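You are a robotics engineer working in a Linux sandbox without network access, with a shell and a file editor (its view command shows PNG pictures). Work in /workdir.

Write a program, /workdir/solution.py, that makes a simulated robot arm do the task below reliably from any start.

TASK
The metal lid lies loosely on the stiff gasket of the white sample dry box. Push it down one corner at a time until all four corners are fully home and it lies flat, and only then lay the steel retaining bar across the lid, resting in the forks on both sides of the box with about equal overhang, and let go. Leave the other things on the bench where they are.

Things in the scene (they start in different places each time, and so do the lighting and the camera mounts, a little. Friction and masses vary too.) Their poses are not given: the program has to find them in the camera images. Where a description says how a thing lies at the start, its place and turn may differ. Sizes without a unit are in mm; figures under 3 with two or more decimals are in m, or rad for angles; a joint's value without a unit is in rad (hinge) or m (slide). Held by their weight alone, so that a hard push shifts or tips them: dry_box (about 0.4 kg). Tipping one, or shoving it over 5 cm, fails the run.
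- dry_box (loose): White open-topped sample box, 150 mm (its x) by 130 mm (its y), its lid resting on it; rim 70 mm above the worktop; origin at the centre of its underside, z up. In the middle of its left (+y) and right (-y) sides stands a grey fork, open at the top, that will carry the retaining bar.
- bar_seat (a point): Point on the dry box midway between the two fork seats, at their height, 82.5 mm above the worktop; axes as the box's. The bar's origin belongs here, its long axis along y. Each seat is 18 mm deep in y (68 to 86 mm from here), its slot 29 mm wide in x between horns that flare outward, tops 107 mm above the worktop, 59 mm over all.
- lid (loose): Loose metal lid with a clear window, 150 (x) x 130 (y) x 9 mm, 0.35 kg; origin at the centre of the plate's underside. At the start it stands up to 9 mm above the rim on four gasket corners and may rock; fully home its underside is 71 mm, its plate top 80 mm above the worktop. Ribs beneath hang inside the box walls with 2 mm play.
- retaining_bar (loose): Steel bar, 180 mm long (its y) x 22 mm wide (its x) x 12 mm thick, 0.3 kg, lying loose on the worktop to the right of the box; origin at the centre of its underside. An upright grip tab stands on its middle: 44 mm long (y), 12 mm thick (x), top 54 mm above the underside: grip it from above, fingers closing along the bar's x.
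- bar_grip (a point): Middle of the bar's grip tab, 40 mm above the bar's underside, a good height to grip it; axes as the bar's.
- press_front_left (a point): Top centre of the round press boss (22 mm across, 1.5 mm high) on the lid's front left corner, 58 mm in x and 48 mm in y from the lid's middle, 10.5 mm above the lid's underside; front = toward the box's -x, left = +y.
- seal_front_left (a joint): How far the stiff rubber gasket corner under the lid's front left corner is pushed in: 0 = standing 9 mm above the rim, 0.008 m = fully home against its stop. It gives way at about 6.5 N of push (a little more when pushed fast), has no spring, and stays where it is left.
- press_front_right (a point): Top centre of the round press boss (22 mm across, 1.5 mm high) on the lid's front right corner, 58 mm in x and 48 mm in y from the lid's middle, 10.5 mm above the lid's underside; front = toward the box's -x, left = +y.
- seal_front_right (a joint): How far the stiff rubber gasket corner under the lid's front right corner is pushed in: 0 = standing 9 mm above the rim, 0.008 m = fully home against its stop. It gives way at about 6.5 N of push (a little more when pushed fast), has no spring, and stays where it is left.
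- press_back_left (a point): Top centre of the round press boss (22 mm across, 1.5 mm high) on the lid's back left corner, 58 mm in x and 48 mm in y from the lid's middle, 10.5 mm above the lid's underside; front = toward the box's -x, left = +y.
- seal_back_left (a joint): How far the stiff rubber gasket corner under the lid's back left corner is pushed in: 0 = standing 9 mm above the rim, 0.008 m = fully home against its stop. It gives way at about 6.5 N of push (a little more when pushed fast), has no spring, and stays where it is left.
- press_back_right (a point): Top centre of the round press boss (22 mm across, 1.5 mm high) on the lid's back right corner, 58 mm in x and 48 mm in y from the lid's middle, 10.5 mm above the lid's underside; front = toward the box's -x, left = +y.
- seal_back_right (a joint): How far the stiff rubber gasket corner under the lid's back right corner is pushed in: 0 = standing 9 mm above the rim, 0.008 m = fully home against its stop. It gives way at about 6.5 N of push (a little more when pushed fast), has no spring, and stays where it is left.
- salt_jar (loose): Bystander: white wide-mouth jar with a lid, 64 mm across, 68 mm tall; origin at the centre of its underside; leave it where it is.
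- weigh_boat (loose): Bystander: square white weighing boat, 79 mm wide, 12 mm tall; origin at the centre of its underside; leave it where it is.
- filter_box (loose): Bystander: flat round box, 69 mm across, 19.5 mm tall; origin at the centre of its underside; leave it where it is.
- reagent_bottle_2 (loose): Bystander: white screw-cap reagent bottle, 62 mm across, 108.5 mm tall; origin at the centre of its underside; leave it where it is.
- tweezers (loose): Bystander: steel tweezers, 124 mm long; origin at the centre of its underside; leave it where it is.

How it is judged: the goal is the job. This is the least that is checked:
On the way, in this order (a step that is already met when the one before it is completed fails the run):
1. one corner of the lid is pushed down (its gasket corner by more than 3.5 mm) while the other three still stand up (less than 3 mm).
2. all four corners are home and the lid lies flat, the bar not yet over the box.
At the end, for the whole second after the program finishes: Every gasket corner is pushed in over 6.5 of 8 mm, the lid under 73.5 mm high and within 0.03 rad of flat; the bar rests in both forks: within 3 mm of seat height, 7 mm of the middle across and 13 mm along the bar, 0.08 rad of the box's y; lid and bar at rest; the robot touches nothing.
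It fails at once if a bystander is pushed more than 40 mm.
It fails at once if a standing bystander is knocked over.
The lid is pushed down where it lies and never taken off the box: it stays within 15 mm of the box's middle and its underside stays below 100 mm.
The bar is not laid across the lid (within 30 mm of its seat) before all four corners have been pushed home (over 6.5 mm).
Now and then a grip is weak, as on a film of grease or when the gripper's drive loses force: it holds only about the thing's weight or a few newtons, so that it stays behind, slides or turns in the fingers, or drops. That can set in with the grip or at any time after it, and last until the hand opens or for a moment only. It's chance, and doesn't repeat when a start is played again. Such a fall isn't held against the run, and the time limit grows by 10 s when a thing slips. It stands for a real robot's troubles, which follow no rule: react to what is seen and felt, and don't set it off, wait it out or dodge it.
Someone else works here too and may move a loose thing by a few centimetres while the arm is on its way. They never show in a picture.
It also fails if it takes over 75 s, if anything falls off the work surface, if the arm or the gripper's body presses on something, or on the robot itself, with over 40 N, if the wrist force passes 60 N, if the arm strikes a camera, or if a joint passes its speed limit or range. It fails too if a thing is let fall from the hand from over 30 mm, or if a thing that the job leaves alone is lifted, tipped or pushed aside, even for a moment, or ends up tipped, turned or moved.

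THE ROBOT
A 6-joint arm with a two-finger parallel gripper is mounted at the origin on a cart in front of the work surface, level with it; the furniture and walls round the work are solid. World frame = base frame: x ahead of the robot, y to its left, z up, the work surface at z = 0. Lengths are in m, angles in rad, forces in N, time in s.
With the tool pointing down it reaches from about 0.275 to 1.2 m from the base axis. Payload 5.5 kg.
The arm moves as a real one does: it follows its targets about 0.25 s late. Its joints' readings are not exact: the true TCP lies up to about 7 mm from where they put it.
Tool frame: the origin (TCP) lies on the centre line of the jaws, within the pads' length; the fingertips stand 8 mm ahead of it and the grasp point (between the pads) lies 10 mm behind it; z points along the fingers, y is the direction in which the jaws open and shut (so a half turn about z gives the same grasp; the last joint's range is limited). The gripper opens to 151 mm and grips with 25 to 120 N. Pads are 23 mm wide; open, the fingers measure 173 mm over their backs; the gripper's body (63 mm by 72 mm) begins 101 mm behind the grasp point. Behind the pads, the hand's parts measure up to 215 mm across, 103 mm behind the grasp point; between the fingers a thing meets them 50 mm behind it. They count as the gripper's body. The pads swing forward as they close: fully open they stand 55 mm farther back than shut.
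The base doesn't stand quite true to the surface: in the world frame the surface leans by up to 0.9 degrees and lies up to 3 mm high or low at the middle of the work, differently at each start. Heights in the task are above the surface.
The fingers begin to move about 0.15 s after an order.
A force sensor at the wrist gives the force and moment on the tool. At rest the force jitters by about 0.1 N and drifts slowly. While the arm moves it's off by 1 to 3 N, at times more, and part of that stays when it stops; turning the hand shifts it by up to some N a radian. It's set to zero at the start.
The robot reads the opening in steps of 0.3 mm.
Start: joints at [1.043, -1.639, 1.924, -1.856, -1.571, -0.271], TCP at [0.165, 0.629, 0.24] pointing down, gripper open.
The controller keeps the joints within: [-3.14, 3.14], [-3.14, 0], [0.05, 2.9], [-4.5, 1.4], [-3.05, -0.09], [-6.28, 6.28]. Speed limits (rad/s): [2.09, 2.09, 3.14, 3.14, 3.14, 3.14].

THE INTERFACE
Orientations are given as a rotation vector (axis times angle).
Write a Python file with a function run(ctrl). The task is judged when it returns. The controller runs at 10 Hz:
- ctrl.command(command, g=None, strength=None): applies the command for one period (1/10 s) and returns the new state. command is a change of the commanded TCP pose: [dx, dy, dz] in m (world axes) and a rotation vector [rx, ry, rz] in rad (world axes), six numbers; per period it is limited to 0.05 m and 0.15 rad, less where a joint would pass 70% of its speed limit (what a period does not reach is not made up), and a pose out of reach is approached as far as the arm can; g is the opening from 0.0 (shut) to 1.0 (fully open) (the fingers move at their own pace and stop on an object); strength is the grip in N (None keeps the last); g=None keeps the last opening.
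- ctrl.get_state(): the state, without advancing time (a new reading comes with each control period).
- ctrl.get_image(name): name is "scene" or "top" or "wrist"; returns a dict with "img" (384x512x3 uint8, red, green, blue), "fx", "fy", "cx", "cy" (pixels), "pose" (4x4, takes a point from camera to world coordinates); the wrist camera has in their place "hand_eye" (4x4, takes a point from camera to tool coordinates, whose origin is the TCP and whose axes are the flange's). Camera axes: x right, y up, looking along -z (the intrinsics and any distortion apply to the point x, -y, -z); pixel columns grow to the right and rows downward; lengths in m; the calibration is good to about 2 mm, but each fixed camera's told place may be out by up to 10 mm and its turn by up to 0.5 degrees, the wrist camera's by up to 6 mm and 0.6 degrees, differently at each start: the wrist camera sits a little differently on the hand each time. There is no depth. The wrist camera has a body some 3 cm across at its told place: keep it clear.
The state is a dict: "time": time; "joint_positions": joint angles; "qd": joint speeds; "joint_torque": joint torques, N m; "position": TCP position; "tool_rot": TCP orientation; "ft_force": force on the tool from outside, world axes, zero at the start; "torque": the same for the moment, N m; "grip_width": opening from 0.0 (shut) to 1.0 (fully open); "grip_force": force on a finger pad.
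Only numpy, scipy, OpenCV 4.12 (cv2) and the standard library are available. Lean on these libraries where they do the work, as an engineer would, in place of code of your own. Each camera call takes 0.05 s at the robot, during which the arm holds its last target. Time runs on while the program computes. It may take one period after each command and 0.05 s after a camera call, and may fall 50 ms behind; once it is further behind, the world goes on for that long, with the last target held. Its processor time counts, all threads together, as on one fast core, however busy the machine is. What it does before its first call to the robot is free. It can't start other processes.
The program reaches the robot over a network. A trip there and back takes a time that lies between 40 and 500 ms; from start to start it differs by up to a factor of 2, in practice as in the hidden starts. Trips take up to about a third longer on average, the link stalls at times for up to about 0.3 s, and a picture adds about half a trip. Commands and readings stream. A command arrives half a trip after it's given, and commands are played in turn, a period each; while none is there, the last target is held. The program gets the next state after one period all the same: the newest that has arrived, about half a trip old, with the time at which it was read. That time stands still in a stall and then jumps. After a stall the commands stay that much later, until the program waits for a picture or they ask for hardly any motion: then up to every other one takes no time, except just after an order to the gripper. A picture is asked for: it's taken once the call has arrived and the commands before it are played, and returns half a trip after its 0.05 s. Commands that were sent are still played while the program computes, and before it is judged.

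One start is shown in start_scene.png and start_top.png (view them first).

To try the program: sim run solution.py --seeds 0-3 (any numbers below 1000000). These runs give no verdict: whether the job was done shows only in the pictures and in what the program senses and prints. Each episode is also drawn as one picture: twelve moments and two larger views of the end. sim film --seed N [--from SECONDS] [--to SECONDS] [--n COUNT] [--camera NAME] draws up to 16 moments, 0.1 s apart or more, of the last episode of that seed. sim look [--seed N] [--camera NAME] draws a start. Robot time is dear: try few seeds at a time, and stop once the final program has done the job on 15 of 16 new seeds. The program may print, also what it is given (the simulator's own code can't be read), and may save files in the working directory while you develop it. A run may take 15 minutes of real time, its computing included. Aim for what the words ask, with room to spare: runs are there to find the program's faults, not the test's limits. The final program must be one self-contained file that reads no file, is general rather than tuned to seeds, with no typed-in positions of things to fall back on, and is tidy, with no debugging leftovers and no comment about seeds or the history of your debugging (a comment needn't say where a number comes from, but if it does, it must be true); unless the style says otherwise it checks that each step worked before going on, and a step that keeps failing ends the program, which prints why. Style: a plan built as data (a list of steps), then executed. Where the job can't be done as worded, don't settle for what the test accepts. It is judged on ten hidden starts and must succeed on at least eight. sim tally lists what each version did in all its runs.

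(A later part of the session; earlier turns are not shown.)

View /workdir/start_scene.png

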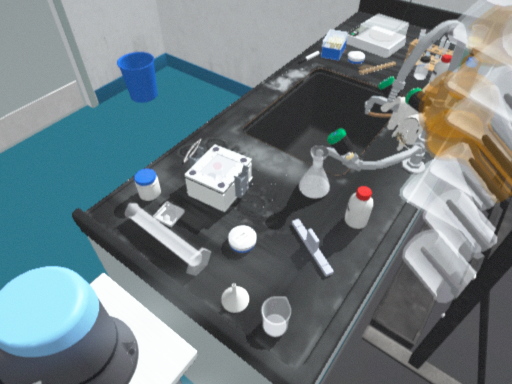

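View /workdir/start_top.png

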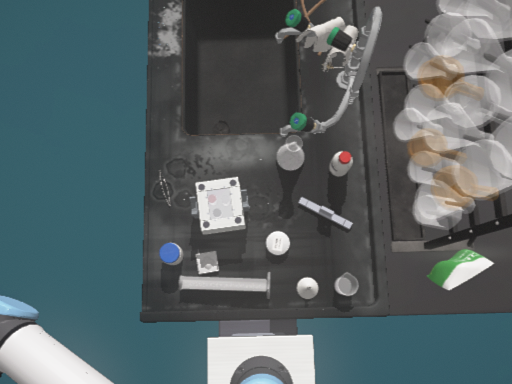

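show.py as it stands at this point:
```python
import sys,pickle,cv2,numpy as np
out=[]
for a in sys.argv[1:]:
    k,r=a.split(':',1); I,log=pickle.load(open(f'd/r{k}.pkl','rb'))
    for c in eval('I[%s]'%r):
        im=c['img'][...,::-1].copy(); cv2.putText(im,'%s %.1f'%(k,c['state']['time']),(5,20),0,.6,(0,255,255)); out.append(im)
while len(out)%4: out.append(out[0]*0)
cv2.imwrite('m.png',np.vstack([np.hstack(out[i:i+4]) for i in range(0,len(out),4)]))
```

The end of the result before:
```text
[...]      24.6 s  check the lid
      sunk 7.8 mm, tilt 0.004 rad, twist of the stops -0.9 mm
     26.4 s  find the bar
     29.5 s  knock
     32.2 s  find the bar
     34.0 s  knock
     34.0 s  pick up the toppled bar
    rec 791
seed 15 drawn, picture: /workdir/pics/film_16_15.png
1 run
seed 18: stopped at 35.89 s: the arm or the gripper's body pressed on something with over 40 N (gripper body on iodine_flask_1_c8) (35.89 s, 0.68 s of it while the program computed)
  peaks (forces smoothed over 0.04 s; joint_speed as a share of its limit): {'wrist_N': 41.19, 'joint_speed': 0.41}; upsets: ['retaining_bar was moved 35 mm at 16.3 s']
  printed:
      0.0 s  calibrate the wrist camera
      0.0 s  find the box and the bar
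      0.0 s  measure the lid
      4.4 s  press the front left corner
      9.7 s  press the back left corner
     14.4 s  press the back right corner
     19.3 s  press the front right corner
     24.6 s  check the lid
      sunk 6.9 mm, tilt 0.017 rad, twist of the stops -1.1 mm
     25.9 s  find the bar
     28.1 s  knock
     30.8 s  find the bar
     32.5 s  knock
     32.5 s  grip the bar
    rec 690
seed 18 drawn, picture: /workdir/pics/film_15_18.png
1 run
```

```bash
cd /workdir; python3 show.py 791:-3: 690:-3:;  python3 -c "
import pickle,numpy as np
np.set_printoptions(precision=2,suppress=True,linewidth=200)
for k,n in(('791',50),('690',14)):
  I,log=pickle.load(open(f'd/r{k}.pkl','rb')); print(k)
  for c,g,s in log[-n:]: print('%.2f'%s['time'],s['position']*1e3,g,s['ft_force'],'%.1f %.1f'%(s['grip_width']*151,s['grip_force']))
"
```

View /workdir/m.png

View /workdir/pics/film_16_15.png

View /workdir/pics/film_15_18.png

```text
791
38.45 [ 460.15 -145.19   54.86] None [-0.45 -0.9   0.42] 60.1 0.0
38.55 [ 460.14 -145.13   49.95] None [0.41 0.48 1.22] 60.1 0.0
38.65 [ 460.14 -145.11   44.51] None [-0.45 -1.13  0.53] 60.1 0.0
38.75 [ 460.17 -145.1    38.5 ] None [ 0.06 -0.51  0.59] 60.1 0.0
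38.85 [ 460.14 -145.06   32.25] None [ 0.88 -0.81  0.37] 60.1 0.0
38.94 [ 460.09 -145.02   26.91] None [-0.19 -0.81  0.57] 60.1 0.0
39.05 [ 460.06 -144.99   21.91] None [ 0.65 -0.28  0.19] 60.1 0.0
39.15 [ 460.03 -144.93   18.95] None [-0.64  0.5   0.95] 60.1 0.0
39.23 [ 460.03 -144.93   17.56] None [-0.07  0.    0.86] 60.1 0.0
39.34 [ 460.02 -144.93   16.61] None [-0.29 -0.01  0.49] 60.1 0.0
39.44 [ 460.04 -144.96   16.23] None [-0.34 -0.14  0.78] 60.1 0.0
39.55 [ 460.06 -144.98   16.01] None [-0.33 -0.12  0.92] 60.1 0.0
39.65 [ 460.07 -144.98   15.7 ] None [-0.24 -0.34  0.53] 60.1 0.0
39.73 [ 460.05 -144.97   15.3 ] None [-0.37 -0.13  0.84] 60.1 0.0
39.84 [ 460.06 -144.98   14.84] None [-0.4  -0.06  0.63] 60.1 0.0
39.95 [ 460.05 -144.96   14.46] None [-0.42 -0.47  0.69] 60.1 0.0
40.05 [ 460.07 -144.96   14.11] None [-0.15 -0.22  0.79] 60.1 0.0
40.15 [ 460.06 -144.97   13.73] None [-0.18 -0.28  0.95] 60.1 0.0
40.25 [ 460.06 -144.99   13.35] None [-0.41 -0.05  0.78] 60.1 0.0
40.35 [ 460.05 -144.96   12.95] None [-0.2  -0.46  0.49] 60.1 0.0
40.45 [ 460.05 -144.96   12.57] None [-0.23 -0.33  0.71] 60.1 0.0
40.55 [ 460.06 -144.97   12.2 ] None [-0.31 -0.72  0.57] 60.1 0.0
40.65 [ 460.05 -144.96   11.81] None [-0.6  -0.44  0.59] 60.1 0.0
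40.75 [ 460.05 -144.95   11.43] None [-0.31 -0.41  0.53] 60.1 0.0
40.85 [ 460.06 -144.99   11.05] None [-0.12 -0.59  1.04] 60.1 0.0
40.95 [ 460.05 -144.96   10.67] None [ 0.3  -0.5   0.66] 60.1 0.0
41.05 [ 460.06 -144.94   10.29] None [-0.07 -0.55  0.31] 60.1 0.0
41.15 [ 460.05 -144.99    9.9 ] None [ 0.12 -0.5   0.44] 60.1 0.0
41.25 [ 460.05 -144.97    9.53] None [ 0.15 -0.32  0.52] 60.1 0.0
41.34 [ 460.05 -144.96    9.18] None [ 0.18 -0.35  0.52] 60.1 0.0
41.45 [ 460.07 -144.97    8.79] None [ 0.02 -0.32  0.57] 60.1 0.0
41.54 [ 460.07 -144.95    8.44] None [-0.05 -0.13  0.78] 60.1 0.0
41.65 [ 460.05 -144.96    8.03] None [-0.1  -0.33  0.58] 60.1 0.0
41.75 [ 460.05 -144.94    7.65] None [-0.11 -0.2   0.72] 60.1 0.0
41.85 [ 460.03 -144.95    7.28] None [-0.18 -0.27  0.76] 60.1 0.0
41.95 [ 460.06 -144.96    6.93] None [-0.14 -0.34  0.6 ] 60.1 0.0
42.05 [ 460.04 -144.95    6.52] None [-0.35 -0.08  0.46] 60.1 0.0
42.15 [ 460.04 -144.96    6.14] None [-0.31 -0.25  0.6 ] 60.1 0.0
42.24 [ 460.04 -144.97    5.82] None [-0.39 -0.27  0.39] 60.1 0.0
42.35 [ 460.04 -144.95    5.4 ] None [-0.36 -0.17  0.52] 60.1 0.0
42.45 [ 460.06 -144.96    5.04] None [-0.21 -0.27  0.75] 60.1 0.0
42.53 [ 460.07 -144.98    4.73] None [-0.26  0.11  0.53] 60.1 0.0
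42.63 [ 460.06 -144.97    4.35] None [-0.51  0.21  0.61] 60.1 0.0
42.74 [ 460.08 -144.98    3.96] None [-0.55  0.13  1.53] 60.1 0.4
42.84 [ 460.15 -145.02    3.69] None [-2.03  1.21  6.61] 60.1 3.0
42.95 [ 460.23 -145.04    3.45] None [-4.83  2.73 14.63] 60.1 7.0
43.04 [ 460.31 -145.1     3.28] None [-8.24  4.43 23.2 ] 60.1 11.3
43.15 [ 460.38 -145.13    3.12] None [-12.29   6.54  34.1 ] 60.1 16.7
43.25 [ 460.44 -145.17    2.98] None [-15.96   8.64  43.29] 60.1 21.2
43.35 [ 460.48 -145.21    2.89] None [-18.98   9.89  51.12] 60.1 25.1
690
33.83 [ 647.91 -172.62  136.39] None [ 0.82  0.05 -0.87] 26.0 0.0
33.92 [ 647.77 -172.48  119.42] None [-0.52 -0.76  0.13] 26.0 0.0
34.03 [ 647.53 -172.31  104.43] None [ 0.27  0.06 -0.77] 26.0 0.0
34.13 [ 646.87 -173.11   96.42] None [-14.36 -12.43   5.26] 26.0 0.0
34.23 [ 646.24 -173.45   92.  ] None [-17.88 -15.72   6.94] 26.0 0.0
34.52 [ 645.98 -173.75   88.54] None [-21.33 -18.4    8.29] 26.0 0.0
34.61 [ 645.97 -173.8    88.32] None [-21.95 -18.38   9.3 ] 26.0 0.0
34.89 [ 646.   -173.82   88.18] None [-22.35 -18.35   9.58] 26.0 0.0
34.99 [ 645.99 -173.84   88.18] None [-22.51 -18.47   9.69] 26.0 0.0
35.27 [ 645.97 -173.83   88.16] None [-22.44 -18.46   9.83] 26.0 0.0
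35.38 [ 646.   -173.85   88.16] None [-22.53 -18.34   9.8 ] 26.0 0.0
35.64 [ 646.   -173.86   88.18] None [-22.5  -18.29   9.77] 26.0 0.0
35.74 [ 645.98 -173.81   87.96] None [-22.51 -19.86   7.58] 26.0 0.0
35.84 [ 645.95 -173.74   86.79] None [-28.65 -23.88   9.89] 26.0 0.0
```

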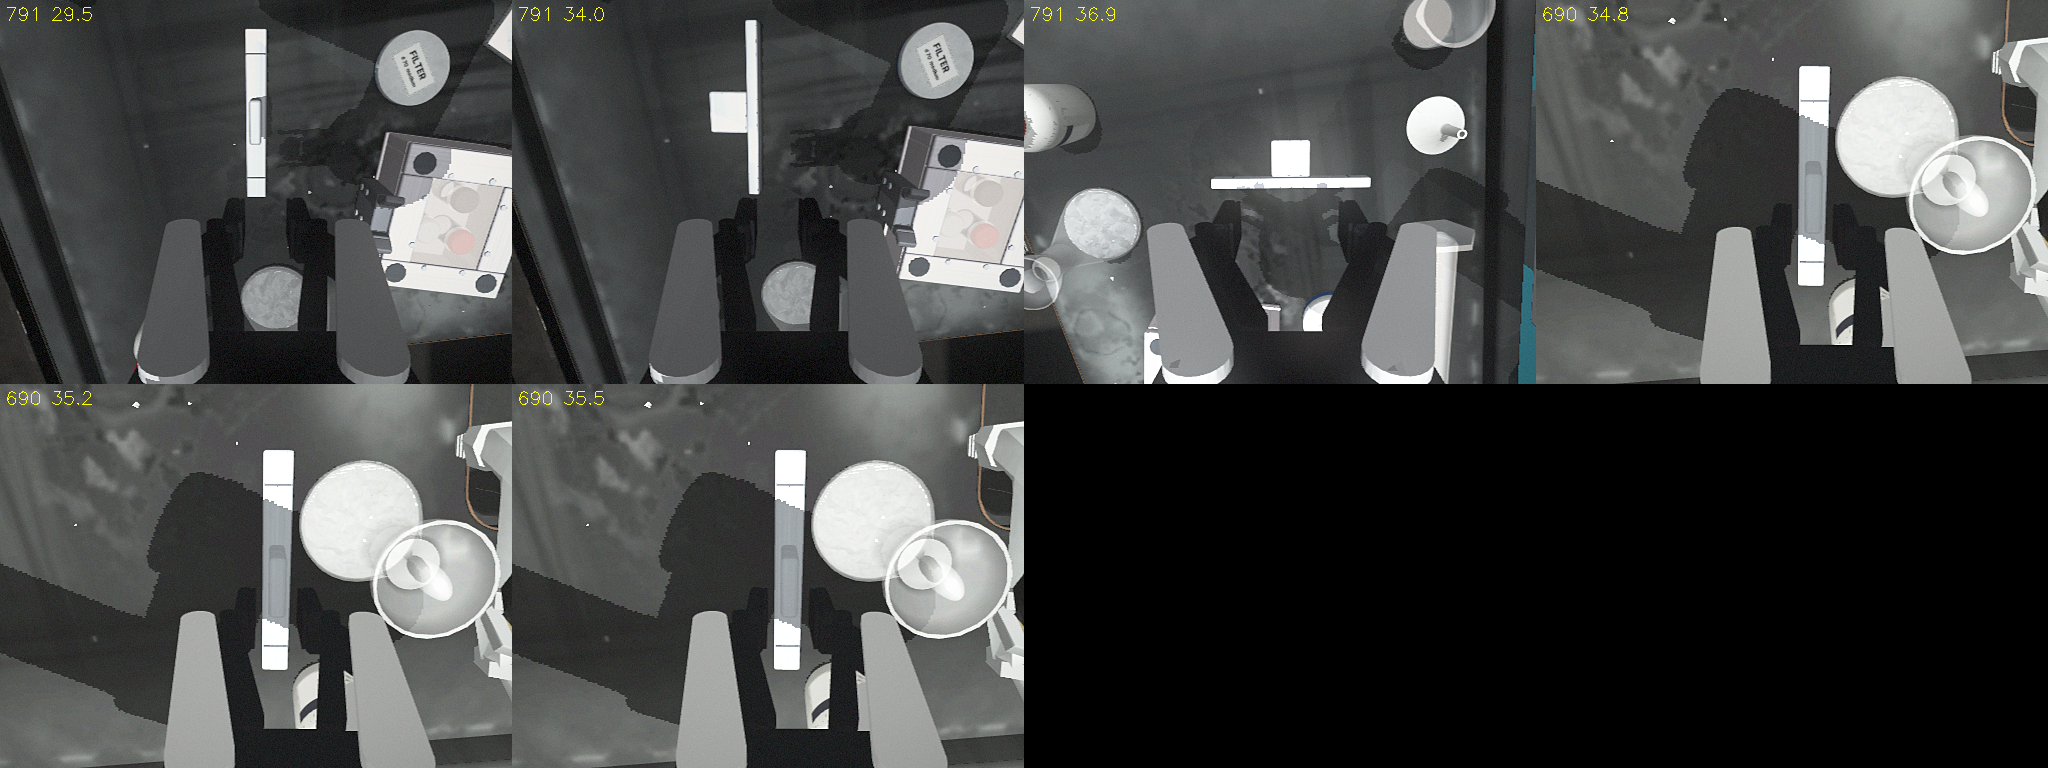

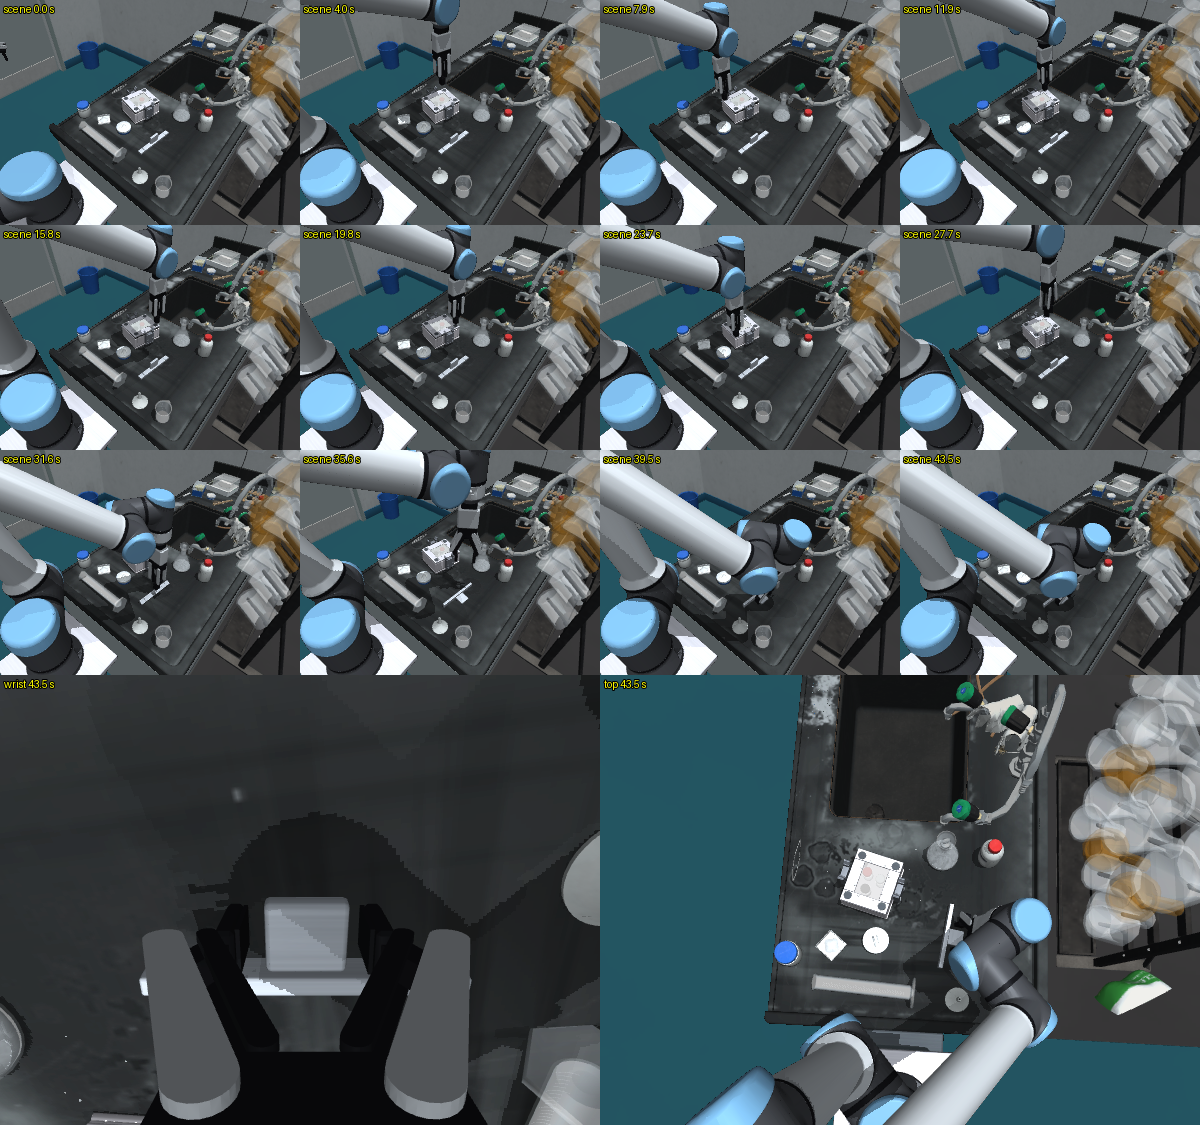

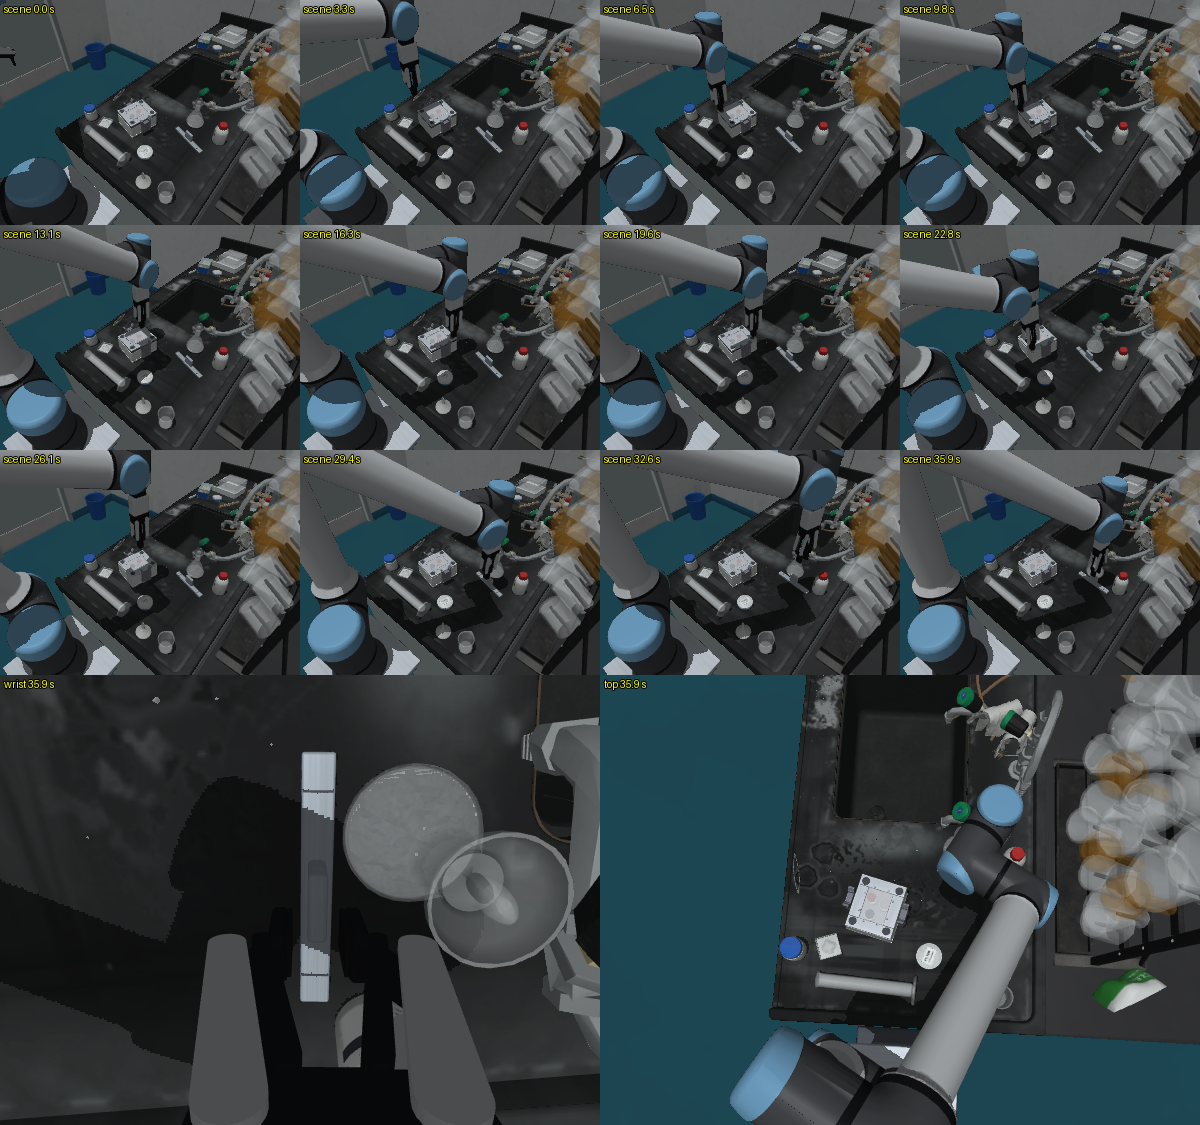

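```bash
cd /workdir; python3 -c "
import pickle,numpy as np
np.set_printoptions(precision=2,suppress=True,linewidth=200)
I,log=pickle.load(open('d/r791.pkl','rb')); T=np.array([.1651,.6287,.24])+np.cumsum([c[:3] for c,g,s in log],0)
for t,(c,g,s) in list(zip(T,log))[-48::1]:
  if s['time']<39.8 or s['time']>42.4: print('%.2f'%s['time'],(s['position']-t)*1e3,s['ft_force'],s['joint_positions'],s['joint_torque'])
for k in '888 310 201 432 793 844 118 690 791'.split():
  I,log=pickle.load(open(f'd/r{k}.pkl','rb')); T=np.array([.1651,.6287,.24])+np.cumsum([c[:3] for c,g,s in log],0)
  P=np.array([s['position'] for c,g,s in log]); f=np.array([s['ft_force'][2] for c,g,s in log])
  pk=[i for i in range(4,len(f)-1) if f[i]>15 and f[i]>=f[max(0,i-5):i+6].max()]
  print(k,[(round(float(np.hypot(*P[i,:2])),2),round(float(f[i])),round(float((P[i,2]-T[i-3,2])*1e3),1)) for i in pk])
"
```

```text
38.65 [ 0.09 -0.15 22.87] [-0.45 -1.13  0.53] [-0.85 -1.73  2.37 -2.04 -1.38 -5.44] [ -0.2  -22.7  -39.1   -3.99   0.53   0.08]
38.75 [ 0.11 -0.14 21.05] [ 0.06 -0.51  0.59] [-0.85 -1.72  2.38 -2.06 -1.38 -5.44] [ -0.36 -23.61 -38.91  -4.01   0.58   0.03]
38.85 [ 0.09 -0.1  16.39] [ 0.88 -0.81  0.37] [-0.85 -1.71  2.39 -2.07 -1.37 -5.44] [ -0.36 -24.9  -38.93  -3.84   0.58   0.04]
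38.94 [ 0.04 -0.06 11.05] [-0.19 -0.81  0.57] [-0.85 -1.7   2.39 -2.09 -1.37 -5.44] [ -0.37 -26.27 -38.85  -3.81   0.59  -0.01]
39.05 [ 0.01 -0.02  6.05] [ 0.65 -0.28  0.19] [-0.85 -1.7   2.4  -2.1  -1.37 -5.44] [ -0.28 -27.66 -38.82  -3.74   0.54  -0.01]
39.15 [-0.03  0.03  3.09] [-0.64  0.5   0.95] [-0.85 -1.69  2.4  -2.11 -1.37 -5.44] [ -0.3  -27.28 -38.36  -3.78   0.61  -0.03]
39.23 [-0.03  0.03  1.7 ] [-0.07  0.    0.86] [-0.85 -1.69  2.4  -2.11 -1.37 -5.44] [ -0.38 -26.72 -38.03  -3.79   0.63   0.02]
39.34 [-0.03  0.04  0.87] [-0.29 -0.01  0.49] [-0.85 -1.69  2.4  -2.11 -1.37 -5.44] [ -0.43 -26.21 -37.72  -3.87   0.57  -0.03]
39.44 [-0.01 -0.    1.43] [-0.34 -0.14  0.78] [-0.85 -1.69  2.4  -2.11 -1.37 -5.44] [ -0.47 -25.88 -37.53  -3.87   0.57   0.01]
39.55 [ 0.   -0.02  1.59] [-0.33 -0.12  0.92] [-0.85 -1.69  2.4  -2.11 -1.37 -5.44] [ -0.51 -25.47 -37.39  -3.95   0.56   0.01]
39.65 [ 0.01 -0.02  1.51] [-0.24 -0.34  0.53] [-0.85 -1.69  2.4  -2.12 -1.37 -5.44] [ -0.51 -25.45 -37.31  -3.94   0.56  -0.03]
39.73 [-0.   -0.01  1.41] [-0.37 -0.13  0.84] [-0.85 -1.69  2.4  -2.12 -1.37 -5.44] [ -0.43 -25.73 -37.42  -3.91   0.58   0.02]
42.45 [ 0.01 -0.    1.45] [-0.21 -0.27  0.75] [-0.85 -1.67  2.41 -2.14 -1.37 -5.44] [ -0.53 -26.61 -36.59  -3.88   0.6    0.03]
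42.53 [ 0.01 -0.02  1.51] [-0.26  0.11  0.53] [-0.85 -1.67  2.41 -2.14 -1.37 -5.44] [ -0.51 -26.61 -36.59  -3.93   0.57   0.  ]
42.63 [ 0.   -0.01  1.44] [-0.51  0.21  0.61] [-0.85 -1.67  2.41 -2.15 -1.37 -5.44] [ -0.48 -26.57 -36.53  -3.93   0.56  -0.01]
42.74 [ 0.02 -0.02  1.42] [-0.55  0.13  1.53] [-0.85 -1.67  2.41 -2.15 -1.37 -5.44] [ -0.48 -26.31 -36.19  -3.88   0.55   0.05]
42.84 [ 0.1  -0.06  1.54] [-2.03  1.21  6.61] [-0.85 -1.67  2.41 -2.15 -1.37 -5.44] [ -0.69 -24.5  -35.09  -4.22   0.31  -0.01]
42.95 [ 0.17 -0.08  1.58] [-4.83  2.73 14.63] [-0.85 -1.67  2.42 -2.15 -1.37 -5.44] [ -1.04 -21.58 -33.62  -4.91   0.17   0.11]
43.04 [ 0.25 -0.14  1.64] [-8.24  4.43 23.2 ] [-0.85 -1.67  2.42 -2.15 -1.37 -5.44] [ -1.36 -18.65 -32.23  -5.75   0.07   0.07]
43.15 [ 0.33 -0.17  1.65] [-12.29   6.54  34.1 ] [-0.85 -1.67  2.42 -2.15 -1.37 -5.44] [ -1.75 -14.87 -30.52  -6.8   -0.03   0.07]
43.25 [ 0.39 -0.21  1.68] [-15.96   8.64  43.29] [-0.85 -1.67  2.42 -2.15 -1.37 -5.44] [ -2.08 -11.81 -29.16  -7.74  -0.1    0.07]
43.35 [ 0.42 -0.25  1.72] [-18.98   9.89  51.12] [-0.85 -1.67  2.42 -2.15 -1.37 -5.44] [ -2.34  -9.12 -28.01  -8.58  -0.18   0.04]
888 [(0.54, 25, 1.5), (0.64, 24, 1.6), (0.61, 23, 1.5), (0.5, 25, 1.5), (0.57, 21, 1.5)]
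310 [(0.52, 26, 1.5), (0.63, 24, 1.6), (0.59, 24, 1.6), (0.48, 28, 1.6), (0.55, 22, 1.5)]
201 [(0.59, 23, 1.6), (0.69, 21, 1.6), (0.65, 23, 1.7), (0.55, 26, 1.6), (0.62, 21, 1.7)]
432 [(0.52, 27, 1.5), (0.63, 23, 1.5), (0.59, 24, 1.6), (0.48, 29, 1.5), (0.55, 24, 1.6)]
793 [(0.58, 25, 1.6), (0.7, 20, 1.6), (0.71, 21, 1.6), (0.58, 24, 1.6), (0.64, 19, 1.6), (0.64, 21, 1.7), (0.7, 21, 1.6), (0.59, 26, 1.6)]
844 [(0.49, 25, 1.5), (0.49, 25, -2.8), (0.61, 24, 1.5), (0.6, 25, 1.6), (0.48, 28, 1.6), (0.58, 33, 0.2), (0.55, 20, 0.4), (0.55, 18, 1.5), (0.54, 24, 1.6)]
118 [(0.53, 25, 1.6), (0.65, 23, 1.6), (0.62, 23, 1.6), (0.5, 26, 1.6), (0.47, 33, 0.3), (0.57, 21, 1.7)]
690 [(0.5, 27, 1.6), (0.61, 24, 1.5), (0.57, 24, 1.5), (0.45, 27, 1.6)]
791 [(0.57, 27, 1.6), (0.68, 23, 1.5), (0.64, 25, 1.6), (0.52, 30, 1.6)]
```

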